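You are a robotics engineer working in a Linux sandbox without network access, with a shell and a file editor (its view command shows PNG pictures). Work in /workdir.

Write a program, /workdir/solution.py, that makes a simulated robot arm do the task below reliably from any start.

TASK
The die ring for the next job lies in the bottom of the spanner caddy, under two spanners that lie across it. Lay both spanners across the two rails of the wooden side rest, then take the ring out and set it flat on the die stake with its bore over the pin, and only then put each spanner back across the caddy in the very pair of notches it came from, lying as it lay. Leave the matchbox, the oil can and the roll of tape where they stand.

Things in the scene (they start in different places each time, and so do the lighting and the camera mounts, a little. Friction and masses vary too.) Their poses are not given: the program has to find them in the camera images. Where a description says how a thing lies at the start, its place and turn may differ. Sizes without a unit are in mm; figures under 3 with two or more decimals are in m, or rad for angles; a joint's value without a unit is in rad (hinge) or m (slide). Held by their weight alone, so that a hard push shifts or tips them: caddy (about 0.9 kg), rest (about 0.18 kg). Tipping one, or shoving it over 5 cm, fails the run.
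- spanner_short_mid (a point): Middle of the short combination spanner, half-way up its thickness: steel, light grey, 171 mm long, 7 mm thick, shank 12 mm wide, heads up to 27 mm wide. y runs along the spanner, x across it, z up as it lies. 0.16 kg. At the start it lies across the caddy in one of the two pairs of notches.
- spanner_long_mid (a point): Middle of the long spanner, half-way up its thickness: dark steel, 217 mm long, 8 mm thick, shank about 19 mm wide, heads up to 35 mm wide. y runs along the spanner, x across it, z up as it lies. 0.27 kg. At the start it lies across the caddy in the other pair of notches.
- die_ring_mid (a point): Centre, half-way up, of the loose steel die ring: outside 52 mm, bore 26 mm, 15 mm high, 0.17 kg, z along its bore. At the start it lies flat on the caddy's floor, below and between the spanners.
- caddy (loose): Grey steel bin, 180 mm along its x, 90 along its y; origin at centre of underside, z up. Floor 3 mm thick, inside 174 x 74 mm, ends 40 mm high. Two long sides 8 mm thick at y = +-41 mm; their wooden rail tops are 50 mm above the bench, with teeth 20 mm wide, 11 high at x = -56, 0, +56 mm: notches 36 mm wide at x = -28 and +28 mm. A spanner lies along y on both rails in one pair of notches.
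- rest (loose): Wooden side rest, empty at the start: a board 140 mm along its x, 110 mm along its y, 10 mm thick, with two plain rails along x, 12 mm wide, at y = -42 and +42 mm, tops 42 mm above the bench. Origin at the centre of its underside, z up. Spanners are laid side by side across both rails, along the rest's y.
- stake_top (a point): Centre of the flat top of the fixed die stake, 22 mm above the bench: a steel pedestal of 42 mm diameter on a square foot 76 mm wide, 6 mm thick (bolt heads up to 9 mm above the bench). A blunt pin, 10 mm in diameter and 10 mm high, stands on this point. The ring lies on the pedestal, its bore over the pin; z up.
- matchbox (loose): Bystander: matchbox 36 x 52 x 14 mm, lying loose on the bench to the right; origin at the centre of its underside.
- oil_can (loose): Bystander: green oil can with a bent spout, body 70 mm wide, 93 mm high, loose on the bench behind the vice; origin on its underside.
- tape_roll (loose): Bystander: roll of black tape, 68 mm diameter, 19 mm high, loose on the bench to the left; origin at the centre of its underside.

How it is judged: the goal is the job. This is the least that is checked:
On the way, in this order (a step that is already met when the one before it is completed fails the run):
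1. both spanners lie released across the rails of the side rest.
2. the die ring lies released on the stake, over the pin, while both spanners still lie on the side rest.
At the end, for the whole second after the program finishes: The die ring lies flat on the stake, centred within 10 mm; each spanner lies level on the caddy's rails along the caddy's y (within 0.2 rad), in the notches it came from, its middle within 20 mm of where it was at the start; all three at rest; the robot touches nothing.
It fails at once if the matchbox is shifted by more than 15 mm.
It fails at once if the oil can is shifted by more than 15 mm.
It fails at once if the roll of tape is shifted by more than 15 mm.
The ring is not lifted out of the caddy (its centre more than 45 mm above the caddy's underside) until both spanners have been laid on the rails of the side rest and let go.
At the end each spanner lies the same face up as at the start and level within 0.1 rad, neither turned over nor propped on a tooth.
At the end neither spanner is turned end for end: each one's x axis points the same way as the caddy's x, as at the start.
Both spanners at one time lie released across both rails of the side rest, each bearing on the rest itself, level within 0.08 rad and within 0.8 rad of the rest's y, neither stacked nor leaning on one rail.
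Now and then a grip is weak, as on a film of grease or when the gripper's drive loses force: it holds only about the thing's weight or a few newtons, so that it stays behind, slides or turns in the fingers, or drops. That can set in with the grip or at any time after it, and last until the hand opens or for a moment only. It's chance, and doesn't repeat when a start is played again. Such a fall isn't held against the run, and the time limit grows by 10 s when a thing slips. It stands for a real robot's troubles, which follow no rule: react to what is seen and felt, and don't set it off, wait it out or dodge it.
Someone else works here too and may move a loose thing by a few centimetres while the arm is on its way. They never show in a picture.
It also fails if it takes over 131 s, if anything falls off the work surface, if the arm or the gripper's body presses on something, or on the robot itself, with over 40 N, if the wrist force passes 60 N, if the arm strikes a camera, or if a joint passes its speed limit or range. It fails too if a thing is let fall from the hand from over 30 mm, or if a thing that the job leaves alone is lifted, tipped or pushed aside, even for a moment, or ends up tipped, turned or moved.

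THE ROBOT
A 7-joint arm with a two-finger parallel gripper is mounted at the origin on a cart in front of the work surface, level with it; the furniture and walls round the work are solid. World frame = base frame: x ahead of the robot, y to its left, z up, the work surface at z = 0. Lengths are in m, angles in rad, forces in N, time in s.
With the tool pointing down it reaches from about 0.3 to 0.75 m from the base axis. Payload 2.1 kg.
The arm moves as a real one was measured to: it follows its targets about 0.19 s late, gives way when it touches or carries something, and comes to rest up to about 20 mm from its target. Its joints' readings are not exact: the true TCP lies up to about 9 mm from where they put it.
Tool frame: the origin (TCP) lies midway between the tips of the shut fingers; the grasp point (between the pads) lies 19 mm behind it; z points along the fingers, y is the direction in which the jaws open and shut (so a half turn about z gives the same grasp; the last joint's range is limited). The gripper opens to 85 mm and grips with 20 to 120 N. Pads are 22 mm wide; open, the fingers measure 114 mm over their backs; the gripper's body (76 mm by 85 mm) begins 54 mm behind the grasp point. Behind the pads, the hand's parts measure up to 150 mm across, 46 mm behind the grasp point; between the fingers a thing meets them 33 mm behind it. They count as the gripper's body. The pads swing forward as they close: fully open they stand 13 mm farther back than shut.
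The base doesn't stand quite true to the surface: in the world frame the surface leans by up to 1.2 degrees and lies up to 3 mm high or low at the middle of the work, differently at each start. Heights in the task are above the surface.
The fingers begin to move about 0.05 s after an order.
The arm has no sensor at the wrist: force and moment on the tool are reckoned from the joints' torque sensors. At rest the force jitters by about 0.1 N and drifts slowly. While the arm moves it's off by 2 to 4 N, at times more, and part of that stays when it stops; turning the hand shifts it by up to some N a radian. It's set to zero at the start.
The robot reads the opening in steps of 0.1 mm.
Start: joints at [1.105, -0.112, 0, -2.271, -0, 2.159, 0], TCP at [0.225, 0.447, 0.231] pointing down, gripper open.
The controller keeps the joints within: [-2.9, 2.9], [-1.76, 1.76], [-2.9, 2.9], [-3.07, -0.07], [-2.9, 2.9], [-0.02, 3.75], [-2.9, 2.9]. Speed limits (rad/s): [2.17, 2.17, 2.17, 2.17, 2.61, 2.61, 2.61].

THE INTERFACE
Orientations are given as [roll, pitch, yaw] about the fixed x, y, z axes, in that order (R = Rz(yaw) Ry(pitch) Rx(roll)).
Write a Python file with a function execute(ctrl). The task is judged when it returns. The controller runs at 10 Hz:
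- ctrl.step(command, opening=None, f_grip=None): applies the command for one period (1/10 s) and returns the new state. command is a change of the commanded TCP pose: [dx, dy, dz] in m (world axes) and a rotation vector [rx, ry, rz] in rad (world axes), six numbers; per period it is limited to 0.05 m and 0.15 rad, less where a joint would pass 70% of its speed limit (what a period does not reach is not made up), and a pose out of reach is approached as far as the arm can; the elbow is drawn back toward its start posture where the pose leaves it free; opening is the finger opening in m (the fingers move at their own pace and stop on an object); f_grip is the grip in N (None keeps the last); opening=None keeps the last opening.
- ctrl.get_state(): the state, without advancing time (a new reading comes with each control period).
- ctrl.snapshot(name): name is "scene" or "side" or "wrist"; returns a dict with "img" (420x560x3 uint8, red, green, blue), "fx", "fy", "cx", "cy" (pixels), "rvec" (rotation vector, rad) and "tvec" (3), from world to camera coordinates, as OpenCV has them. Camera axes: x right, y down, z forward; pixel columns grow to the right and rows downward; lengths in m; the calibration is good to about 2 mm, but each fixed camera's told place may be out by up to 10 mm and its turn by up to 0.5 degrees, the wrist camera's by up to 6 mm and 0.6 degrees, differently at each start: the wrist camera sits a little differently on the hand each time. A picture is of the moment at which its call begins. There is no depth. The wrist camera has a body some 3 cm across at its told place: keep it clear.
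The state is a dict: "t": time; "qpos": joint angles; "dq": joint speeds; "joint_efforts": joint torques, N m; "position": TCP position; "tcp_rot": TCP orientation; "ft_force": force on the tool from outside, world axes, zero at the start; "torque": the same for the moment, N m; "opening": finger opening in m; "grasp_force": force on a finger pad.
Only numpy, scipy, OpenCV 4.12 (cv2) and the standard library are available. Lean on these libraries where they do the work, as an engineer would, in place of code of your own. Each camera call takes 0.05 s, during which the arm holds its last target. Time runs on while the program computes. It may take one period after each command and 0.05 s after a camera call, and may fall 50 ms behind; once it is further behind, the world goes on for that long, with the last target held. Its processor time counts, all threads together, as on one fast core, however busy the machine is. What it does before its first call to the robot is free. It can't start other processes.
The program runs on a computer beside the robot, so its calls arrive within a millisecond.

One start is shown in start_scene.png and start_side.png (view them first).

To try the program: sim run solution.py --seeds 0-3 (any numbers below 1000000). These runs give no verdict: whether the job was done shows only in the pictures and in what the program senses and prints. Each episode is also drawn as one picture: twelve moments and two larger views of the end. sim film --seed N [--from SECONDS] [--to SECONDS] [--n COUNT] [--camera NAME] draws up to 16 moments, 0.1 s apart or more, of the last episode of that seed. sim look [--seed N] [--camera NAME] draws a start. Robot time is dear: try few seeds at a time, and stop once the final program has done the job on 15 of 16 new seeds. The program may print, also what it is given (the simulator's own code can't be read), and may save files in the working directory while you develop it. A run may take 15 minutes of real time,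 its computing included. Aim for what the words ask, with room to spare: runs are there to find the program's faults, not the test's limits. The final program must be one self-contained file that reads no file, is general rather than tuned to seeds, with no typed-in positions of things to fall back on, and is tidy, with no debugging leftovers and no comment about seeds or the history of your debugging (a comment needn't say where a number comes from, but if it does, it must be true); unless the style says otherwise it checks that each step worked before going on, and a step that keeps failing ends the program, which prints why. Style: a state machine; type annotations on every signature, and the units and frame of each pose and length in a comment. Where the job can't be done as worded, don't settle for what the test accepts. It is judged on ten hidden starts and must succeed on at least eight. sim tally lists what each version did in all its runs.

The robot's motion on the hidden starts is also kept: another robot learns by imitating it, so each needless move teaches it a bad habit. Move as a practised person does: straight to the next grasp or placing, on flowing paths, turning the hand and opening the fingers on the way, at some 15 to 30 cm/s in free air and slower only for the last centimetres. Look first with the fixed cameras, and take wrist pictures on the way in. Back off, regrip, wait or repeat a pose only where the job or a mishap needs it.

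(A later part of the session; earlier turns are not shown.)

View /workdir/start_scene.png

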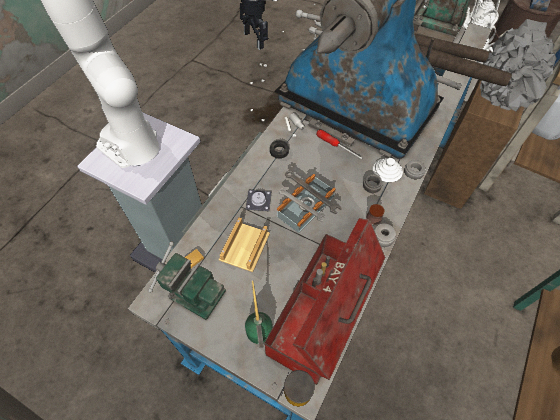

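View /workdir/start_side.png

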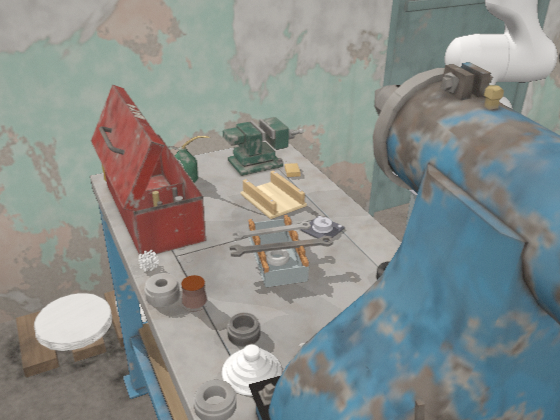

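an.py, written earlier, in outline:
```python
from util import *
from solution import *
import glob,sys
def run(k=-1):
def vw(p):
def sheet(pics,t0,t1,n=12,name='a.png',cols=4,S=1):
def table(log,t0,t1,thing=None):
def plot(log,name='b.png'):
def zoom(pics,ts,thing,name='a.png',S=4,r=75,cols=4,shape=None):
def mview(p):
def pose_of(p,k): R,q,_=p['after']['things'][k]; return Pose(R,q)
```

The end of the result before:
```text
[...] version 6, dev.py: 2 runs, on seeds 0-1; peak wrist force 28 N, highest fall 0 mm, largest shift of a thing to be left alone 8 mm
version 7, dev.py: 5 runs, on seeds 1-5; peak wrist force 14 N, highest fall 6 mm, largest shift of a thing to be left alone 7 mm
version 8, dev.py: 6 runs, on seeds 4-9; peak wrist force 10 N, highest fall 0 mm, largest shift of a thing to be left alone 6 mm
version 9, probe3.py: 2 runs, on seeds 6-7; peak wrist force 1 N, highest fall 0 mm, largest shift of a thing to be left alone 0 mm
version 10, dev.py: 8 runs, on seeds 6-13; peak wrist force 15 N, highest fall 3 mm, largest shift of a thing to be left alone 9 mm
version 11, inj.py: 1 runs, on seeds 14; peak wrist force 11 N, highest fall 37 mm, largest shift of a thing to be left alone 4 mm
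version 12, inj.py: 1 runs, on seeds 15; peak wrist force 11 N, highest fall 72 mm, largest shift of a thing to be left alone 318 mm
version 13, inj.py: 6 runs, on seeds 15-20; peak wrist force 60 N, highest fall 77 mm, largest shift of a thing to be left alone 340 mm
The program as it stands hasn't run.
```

```bash
cd /workdir && sed -n 245,268p p2_world.py; sim film --seed 19 --from 20 --to 42 --n 16 --camera scene
```

```text
        view = self.unobstructed(view, part)
        guess, slack = part.pose, self.LOOSE_SLACK * 0.5
        if part.support is not None:
            local = part.support.pose.inv() @ part.pose
            guess = part.support.pose @ flat(*local.p[:2], part.seat(part.support), local.yaw)
            slack = np.array([0.004, 0.004, 0.0007, 0.005, 0.005, 0.05])
        if sample(view.clear, view.project(guess.apply(part.shape.upper)), cv2.INTER_NEAREST).mean() < 0.4:
            return
        match = fit(view, part.shape, guess, slack)
        if match.score < 0.55 or part.seen_at < 0:
            turns = [0.0] if part.is_ring else np.arange(-3, 4) * 0.04
            pose = search(view, part.shape, guess, (0.04, 0.04), turns, 0.0015)[0][1]
            match = max(match, fit(view, part.shape, pose, slack), key=lambda m: m.total)
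        if self.convincing(part, match) and (part.support is not None or self.supported(part, match.pose)):
            part.pose, part.seen_at, part.misses = match.pose, now, 0
        elif match.seen > 0.6 and match.across_x < 0.4:
            part.misses += 1

    def hunt(self, view: View, part: Part, around: Pose, turns: Array, reach: Sequence[float],
             cell: float) -> Match | None:
        """The best match for a part that may lie at any height or slant within `reach` m of `around` (world)."""
        others = [other for other in self.parts if other is not part and other.is_ring == part.is_ring]
        view = view.behind(solid for other in others if not other.misses for solid in other.solids())
        bench = self.bench_height(around.p)
picture: /workdir/pics/part_2_19.png
```

View /workdir/pics/part_2_19.png

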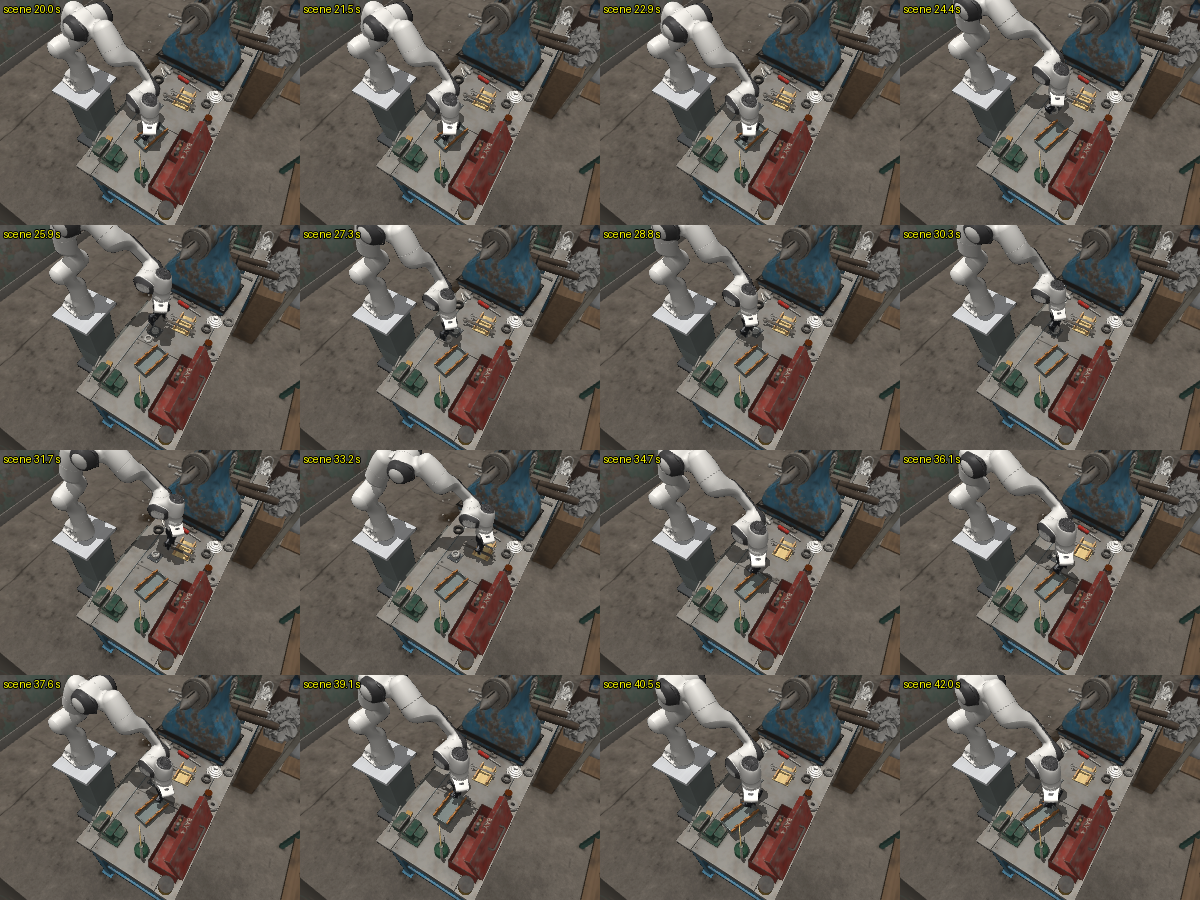

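```bash
cd /workdir && sim film --seed 19 --from 34 --to 42 --n 16 --camera wrist
```

```text
picture: /workdir/pics/part_3_19.png
```

View /workdir/pics/part_3_19.png

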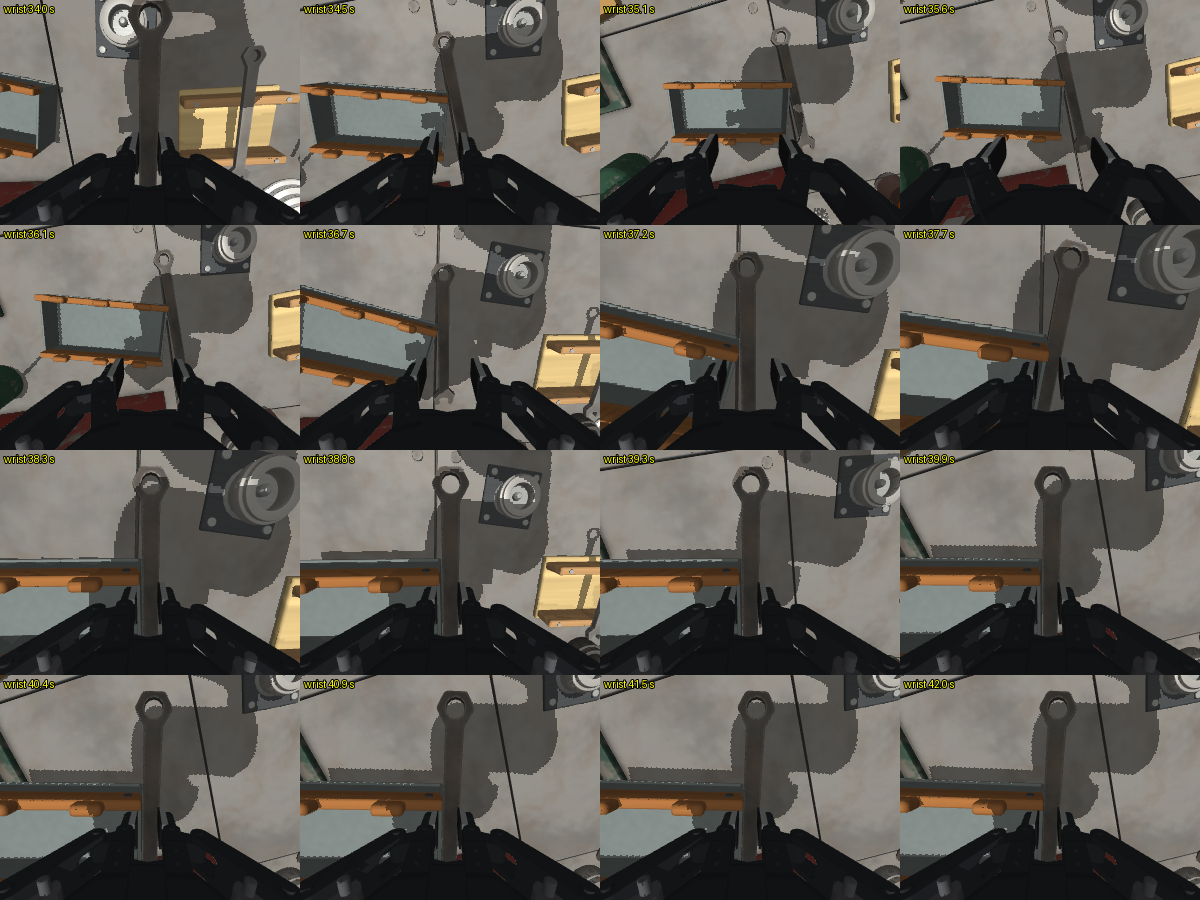

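```bash
cd /workdir && cat > t30.py <<'E'
import pickle,glob,numpy as np
for d in sorted(glob.glob('runs/r*')):
    try: log,pics,ev=pickle.load(open(d+'/log.pkl','rb'))
    except Exception as e: continue
    segs=[];cur=[]
    for n in log:
        if n.get('state') in('carry','put_back'): cur.append(n)
        elif cur: segs.append(cur);cur=[]
    s=''
    for c in segs:
        f=np.array([n['grasp_force'] for n in c]); 
        s+=' %s%.0f'%(c[0].get('part','?')[0],f[1:].min() if len(f)>1 else f[0])+('@%.1f/%.1f'%(c[int(np.argmax(f<50))]['t']-c[0]['t'],c[-1]['t']-c[0]['t']) if f.min()<50 else '')
    print(d[-6:],s)
E
python3 t30.py
```

```bash
cd /workdir && cat > t31.py <<'E'
from an import *
for k in ('610339','377191'):
    log,pics,ev=run(k); print(k,[(round(t,1),n,p[0]) for t,n,p in ev])
E
python3 t31.py
```

```text
558754  l69 s68
113906  l68 s68 r72 s68 l68
148923  s68 l68 r72 l68 s68
430525  s68 l68 r72 l68 s68
439774  l68 s68 r72 s68 l68
447796  s68 l68 r72 s68 l68
516625  l68 s69 r0@0.0/0.7 r72 s68 l68
544810  l68 s69 r72 l68 s68
925934  l69 s68 r72 l68 s69
930173  s68 l68 r72 s68 l68
951680  l68 s69 r72 s69 l68
018229  l68 s69 r72 s69 l68
104256  s70 l68 r72 s68 l68
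560541  s68 l68 r72 l68 s68
577089  l68 s69 r72 s68 l68
659500  s69 l68 r72 l68 s68
666768  l68 s68 r72 s69 l68
679934  s70 l68 r72 l68 s68
758764  l68 s68 r72 l68 s68
766470  s68 l68 r0@0.2/0.8 r72 l68 s69
774248  s69 l68 r72 s69 l69
003722  l0@1.1/1.6 l69 s68 r72 l68 s68
156878  l68 s69 r0@1.5/1.9
377191  l68 s0@1.0/1.4
411173  l68 s0@2.1/2.5 s68 r0@1.2/1.7 r72 s70 l68
491556  s68 l0@1.9/2.3 r0@0.2/0.7 r0@1.1/1.5 r73 s69 l68
567542  l0@1.5/2.0 l69 s68 r0@1.2/1.6 r72 s69 l68
610339  l68 s68 r0@1.8/2.2 r72 l68 s0@1.5/1.9
```

```text
610339 [(0.0, 'choose', 'r'), (0.0, 'reach', 'l'), (4.1, 'grip', 'l'), (4.5, 'carry', 'l'), (7.5, 'release', 'l'), (7.7, 'check', 'l'), (8.0, 'choose', 'l'), (8.0, 'reach', 's'), (10.3, 'grip', 's'), (10.8, 'carry', 's'), (14.1, 'release', 's'), (14.2, 'check', 's'), (14.6, 'choose', 's'), (14.6, 'reach', 'r'), (16.9, 'grip', 'r'), (17.4, 'carry', 'r'), (19.6, 'find', 'r'), (21.0, 'find', 'r'), (21.4, 'choose', 'r'), (21.4, 'reach', 'r'), (23.2, 'grip', 'r'), (23.8, 'find', 'r'), (25.1, 'choose', 'r'), (25.1, 'reach', 'r'), (26.8, 'grip', 'r'), (27.2, 'carry', 'r'), (29.0, 'release', 'r'), (29.2, 'check', 'r'), (29.5, 'choose', 'r'), (29.5, 'reach', 'l'), (31.6, 'grip', 'l'), (32.0, 'carry', 'l'), (34.6, 'release', 'l'), (34.8, 'check', 'l'), (35.1, 'choose', 'l'), (35.1, 'reach', 's'), (37.0, 'grip', 's'), (37.4, 'carry', 's'), (39.4, 'find', 's'), (44.4, 'find', 's'), (51.1, 'find', 's'), (57.5, 'find', 's')]
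377191 [(0.0, 'choose', 'r'), (0.0, 'reach', 'l'), (4.0, 'grip', 'l'), (4.4, 'carry', 'l'), (6.7, 'release', 'l'), (6.9, 'check', 'l'), (7.2, 'choose', 'l'), (7.2, 'reach', 's'), (9.3, 'grip', 's'), (9.7, 'carry', 's'), (11.2, 'find', 's'), (12.8, 'choose', 's'), (12.8, 'reach', 's'), (14.2, 'find', 's'), (19.8, 'choose', 's'), (19.8, 'reach', 's'), (22.6, 'find', 's'), (26.7, 'find', 's')]
```

```bash
cd /workdir && cat > t31.py <<'E'
from an import *
log,pics,ev=run('610339'); sheet(pics,19,29.5,16)
table(log,22.8,23.9,'ring'); table(log,26.6,29.2,'ring')
E
python3 t31.py
```

View /workdir/a.png

```text
22.88 reach [481.7 114.3  33.5] [ 0.6  0.3 -9.8] [ 0.2 -1.1  3.3] 74.0 0 [480.  115.6  28.7] 1.1
22.98 reach [482.2 114.9  28.3] [ 0.1 -0.2 -7.1] [ 0.6 -1.6  3.5] 74.0 0 [480.  115.6  28.7] 1.2
23.08 reach [482.3 115.5  24.1] [ 0.  -0.8 -3.1] [ 0.5 -1.   3.1] 74.0 0 [480.  115.6  28.7] 1.3
23.18 reach [482.7 115.6  23.5] [-0.4 -0.9 -2.6] [-6.3 -4.  11.8] 74.0 4 [480.  115.6  28.7] 1.4
23.28 grip [482.6 118.3  24.3] [ 0.  -3.2  2.2] [-12.7  -2.3  24.4] 68.4 12 [480.  115.6  39.8] 1.5
23.38 grip [483.1 121.4  28.4] [-0.5 -6.4 -0.1] [-1.8 -0.1 -0.7] 53.8 0 [480.  115.6  39.8] 1.6
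23.48 grip [483.  124.3  30.4] [-0.4 -9.5 -1. ] [ 5.1  5.6 -2.9] 38.5 3 [480.  115.6  39.8] 1.7
23.58 grip [482.6 131.4  31.3] [ -0.  -16.7  -1.3] [ 8.7 10.3 -8.3] 23.4 7 [480.  115.6  39.8] 1.8
23.68 grip [482.5 134.7  31.9] [  0.1 -20.1  -1.5] [ 1.4  6.5 -0.5] 16.2 61 [480.  115.6  39.8] 1.9
23.78 grip [482.4 134.4  31.8] [  0.2 -19.8  -1.2] [ 2.6  9.9 -2.4] 16.2 62 [480.  115.6  39.8] 2.0
23.88 find [482.4 132.7  31.7] [  0.2 -18.1   8.2] [ 2.1  5.  -1.8] 22.1 3 [480.  115.6  39.8] 2.1
26.69 reach [517.2  80.2   5.2] [ 2.  -0.8 -5.1] [ 1.6 -1.6  2.7] 74.0 0 [519.   79.3   8.3] 0.4
26.79 reach [517.6  80.2   3.4] [ 1.6 -0.9 -3.3] [-4.5 -3.  11.5] 74.0 4 [519.   79.3   8.3] 0.5
26.89 grip [518.4  82.5   4.6] [-0.1 -2.6  1.6] [-9.5  3.  22.1] 68.4 10 [519.   79.3  19.7] 0.6
26.99 grip [518.4  85.9   9. ] [ 0.2 -6.3 -1. ] [ 1.  -2.5  1. ] 53.8 1 [519.   79.3  19.7] 0.8
27.09 grip [518.8  82.3  11.5] [ 0.  -2.7 -2.6] [-0.6 -1.5  0.3] 45.3 72 [519.   79.3  19.7] 0.8
27.19 grip [517.8  80.2  11.7] [ 1.2 -0.7 -2.1] [ 0.5 -0.5  0. ] 45.3 72 [519.   79.3  19.7] 0.9
27.29 carry [517.9  79.4  11.6] [1.1 0.  7.6] [ 0.3  0.2 -0.6] 45.3 72 [519.   79.3  19.7] 1.0
27.44 carry [517.7  79.3  13.2] [ 1.4  0.2 24.6] [ 0.6 -0.2 -0.8] 45.3 72 [517.8  79.5  24.3] 0.2
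27.54 carry [517.5  79.4  19.1] [ 1.5  0.  42.7] [-0.7  0.4 -2. ] 45.3 72 [517.8  79.5  24.3] 0.2
27.69 carry [518.6  80.5  42.4] [ 0.4 -1.  35. ] [-0.2 -1.2 -2. ] 45.3 72 [516.9  79.6  32.7] 0.2
27.79 carry [520.   81.3  61.2] [-9.8 10.7 18.9] [ 0.4 -0.5 -1.1] 45.3 72 [516.9  79.6  32.7] 0.2
27.94 carry [518.   84.7  81.9] [-8.7  8.6 -2.7] [ 0.8 -2.4  0.8] 45.3 72 [519.3  81.4  75.2] 0.2
28.04 carry [514.9  88.6  86.1] [-15.5  19.   -7.5] [ 2.1 -2.1  1.6] 45.3 72 [519.3  81.4  75.2] 0.2
28.19 carry [504.4  98.3  81.5] [-13.5  21.8  -3.6] [ 1.8 -3.7 -0.2] 45.3 72 [514.1  88.7 100. ] 0.2
28.29 carry [496.6 108.3  77.7] [-13.1  22.8  -0.5] [-0.2 -4.2 -0.1] 45.3 72 [514.1  88.7 100. ] 0.2
28.44 carry [486.2 126.2  73.9] [-4.4 10.2  2.1] [-0.7 -2.  -2.1] 45.3 72 [496.3 108.4  91.3] 0.2
28.54 carry [482.9 134.7  73.4] [ -1.3   2.3 -14.6] [ 0.8 -2.8  0.2] 45.3 72 [496.3 108.4  91.3] 0.2
28.69 carry [482.6 138.9  67.6] [  0.6  -1.2 -25.2] [-1.4 -1.   2.2] 45.3 72 [482.6 134.8  87.2] 0.2
28.79 carry [483.  138.8  57.2] [  0.3  -1.1 -27.5] [ 0.7 -1.1  1.9] 45.3 72 [482.6 134.8  87.2] 0.2
28.94 carry [481.7 138.3  36.2] [  1.5  -0.8 -12.7] [ 0.5 -1.5  0.9] 45.3 72 [482.6 138.9  71. ] 0.2
29.04 carry [483.7 138.6  33.2] [ -0.5  -1.1 -14.3] [-2.6 -2.3  7.7] 45.3 74 [482.6 138.9  71. ] 0.2
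29.14 relea [484.4 138.3  32.2] [-0.7  0.3  1. ] [-1.2 -2.6  3.2] 51.2 0 [483.3 138.7  45.8] 0.4
```

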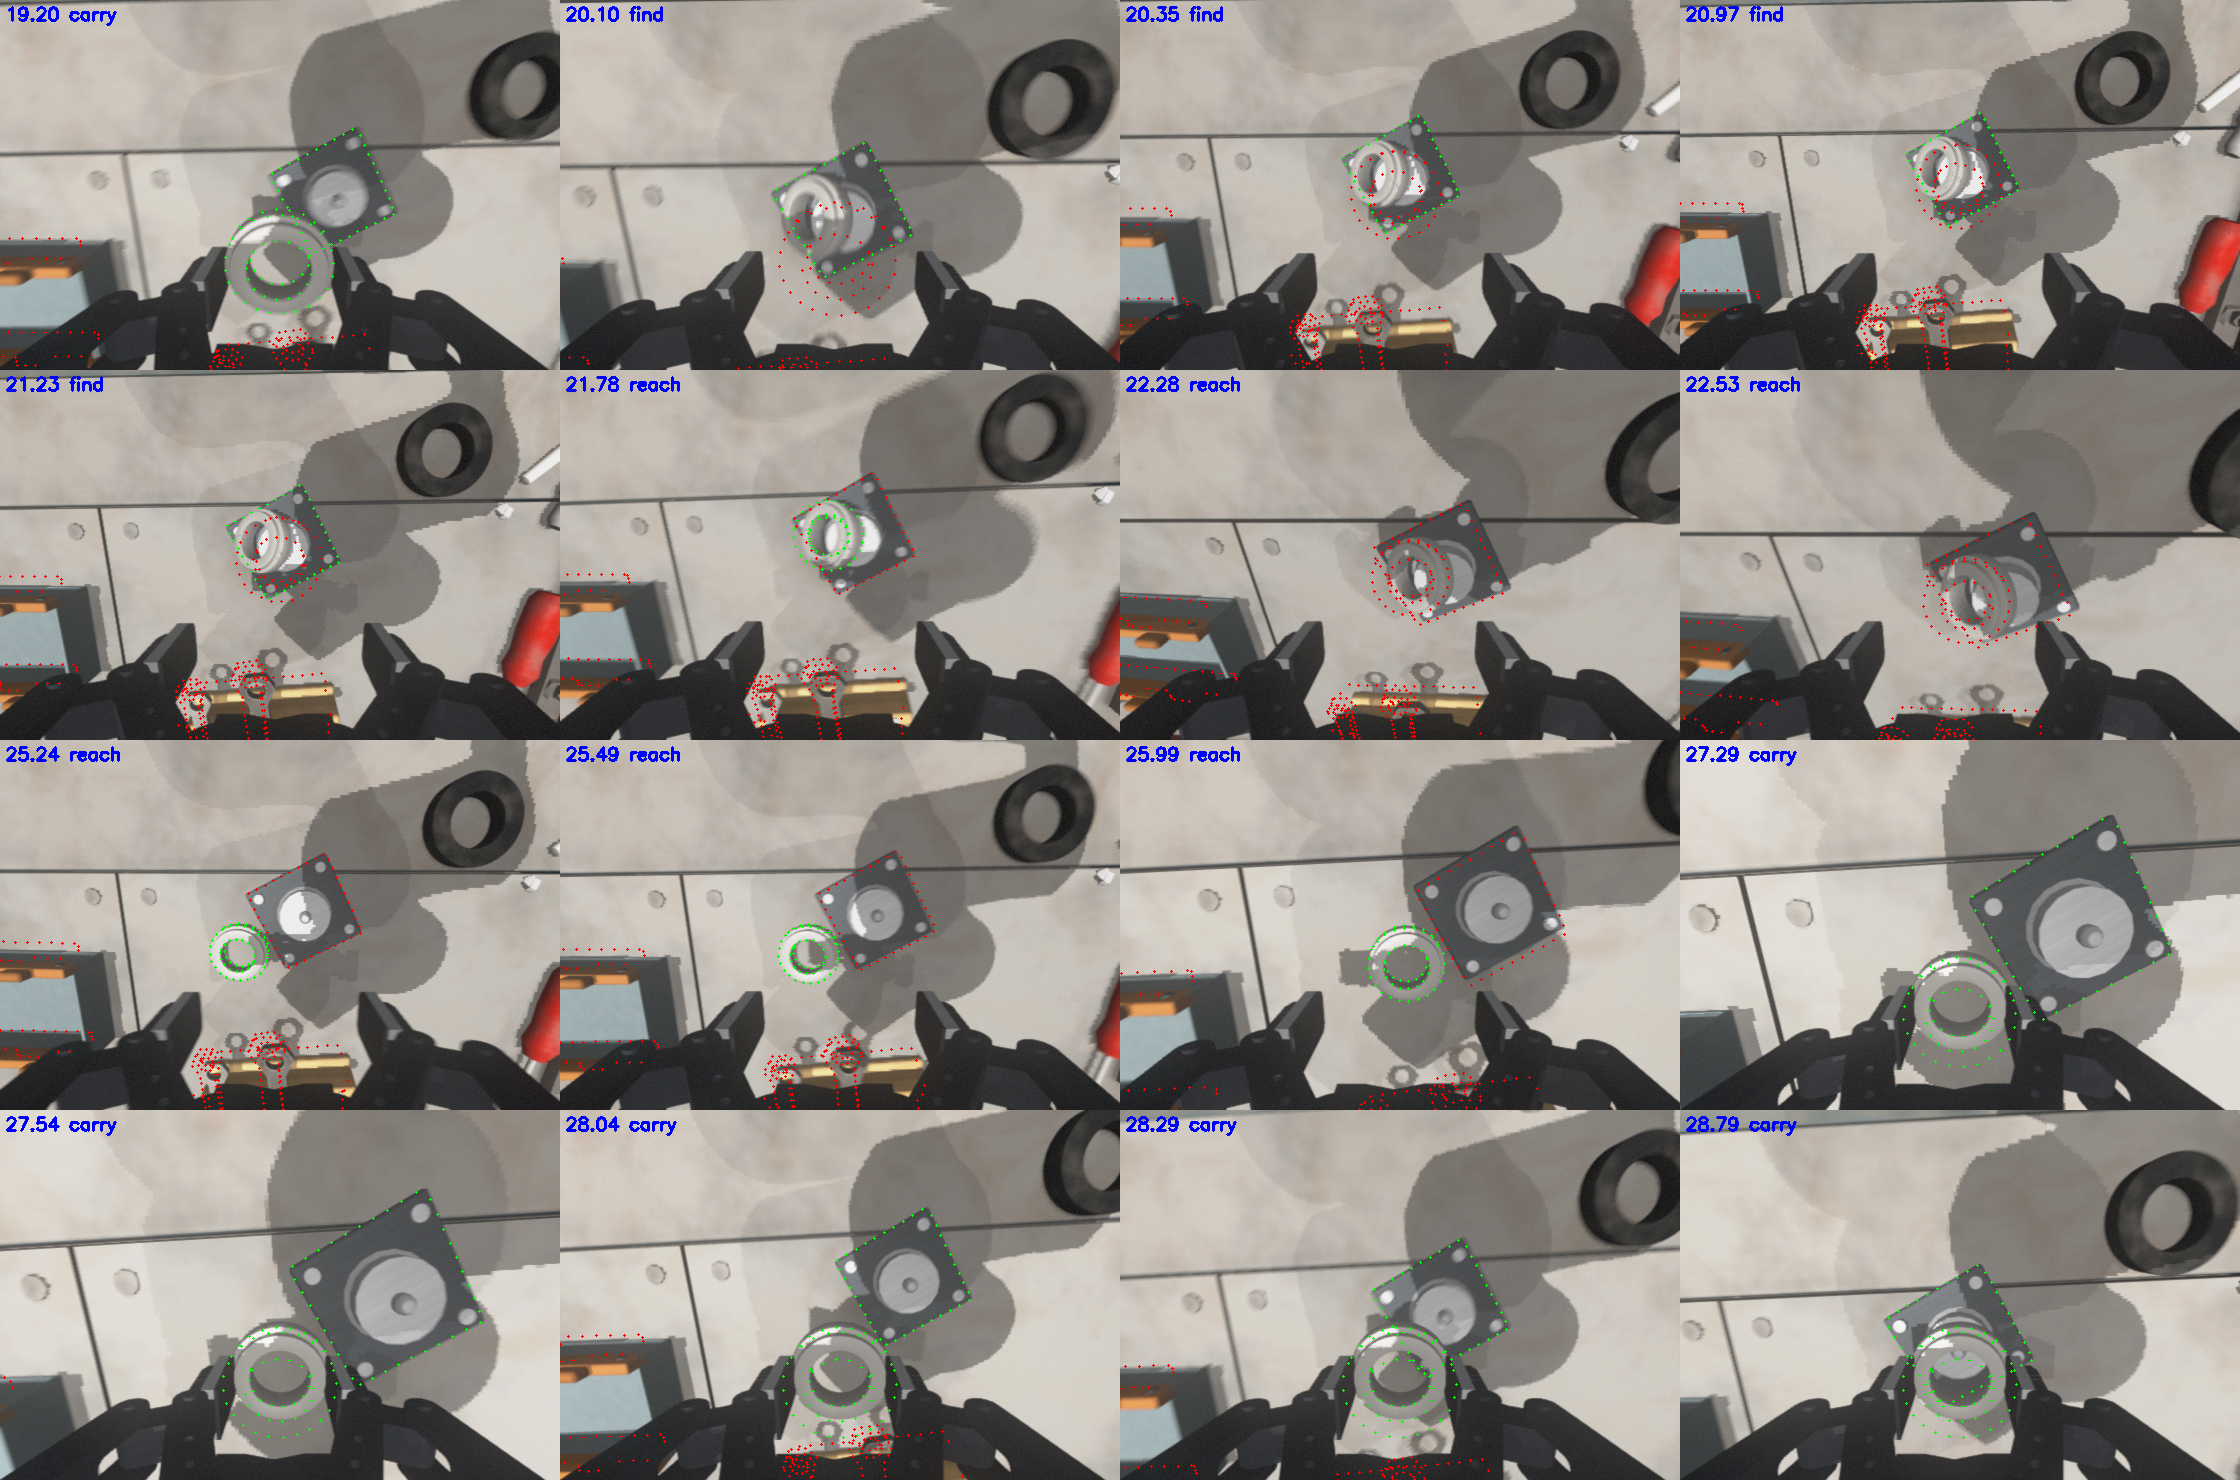

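```bash
cd /workdir && cat > t31.py <<'E'
from an import *
log,pics,ev=run('610339'); sheet(pics,38.5,70,4,'b.png')
log,pics,ev=run('377191'); sheet(pics,10.5,40,12)
save('a.png',np.vstack([cv2.imread('a.png'),cv2.imread('b.png')])[...,::-1])
table(log,13.8,14.3,'short spanner'); table(log,22.2,22.7,'short spanner')
E
python3 t31.py
```

View /workdir/a.png

```text
13.82 reach [580.5  44.4  79.2] [  0.1  -1.  -29.3] [-5.   1.1  1.3] 40.0 0 [576.9  44.5   9.5] 0.4
13.92 reach [579.6  44.9  67. ] [  1.   -1.5 -35.7] [-3.   0.7  3.4] 40.0 0 [576.9  44.5   9.5] 0.5
14.07 reach [578.8  44.8  43.9] [  0.8  -1.2 -16.7] [-2.9  0.5  0.3] 40.0 0 [574.9  44.7   6.6] 0.2
14.17 reach [579.7  44.4  32.9] [ -0.6  -0.6 -18.1] [-14.5   6.9  33.8] 40.1 19 [574.9  44.7   6.6] 0.2
14.27 find [581.6  44.5  33.4] [-1.9 -0.1 11.8] [-9.1  2.6 17.8] 40.0 9 [574.9  44.7   6.6] 0.3
22.27 reach [614.8 -78.1  63.8] [  2.3   1.9 -29.2] [-1.7  4.6  0.5] 40.0 0 [616.8 -71.8   1.2] 0.4
22.37 reach [615.3 -80.1  49.9] [  1.9   3.9 -32.6] [-3.   3.3  1.2] 40.0 0 [616.8 -71.8   1.2] 0.5
22.52 reach [615.8 -79.9  27.7] [  0.7   8.  -13.1] [-1.7  4.6  0.9] 40.0 0 [616.  -67.1   2.8] 0.1
22.62 reach [619.8 -78.   22.3] [ -3.5   6.5 -14.9] [-6.3  2.  16. ] 40.0 10 [616.  -67.1   2.8] 0.2
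```

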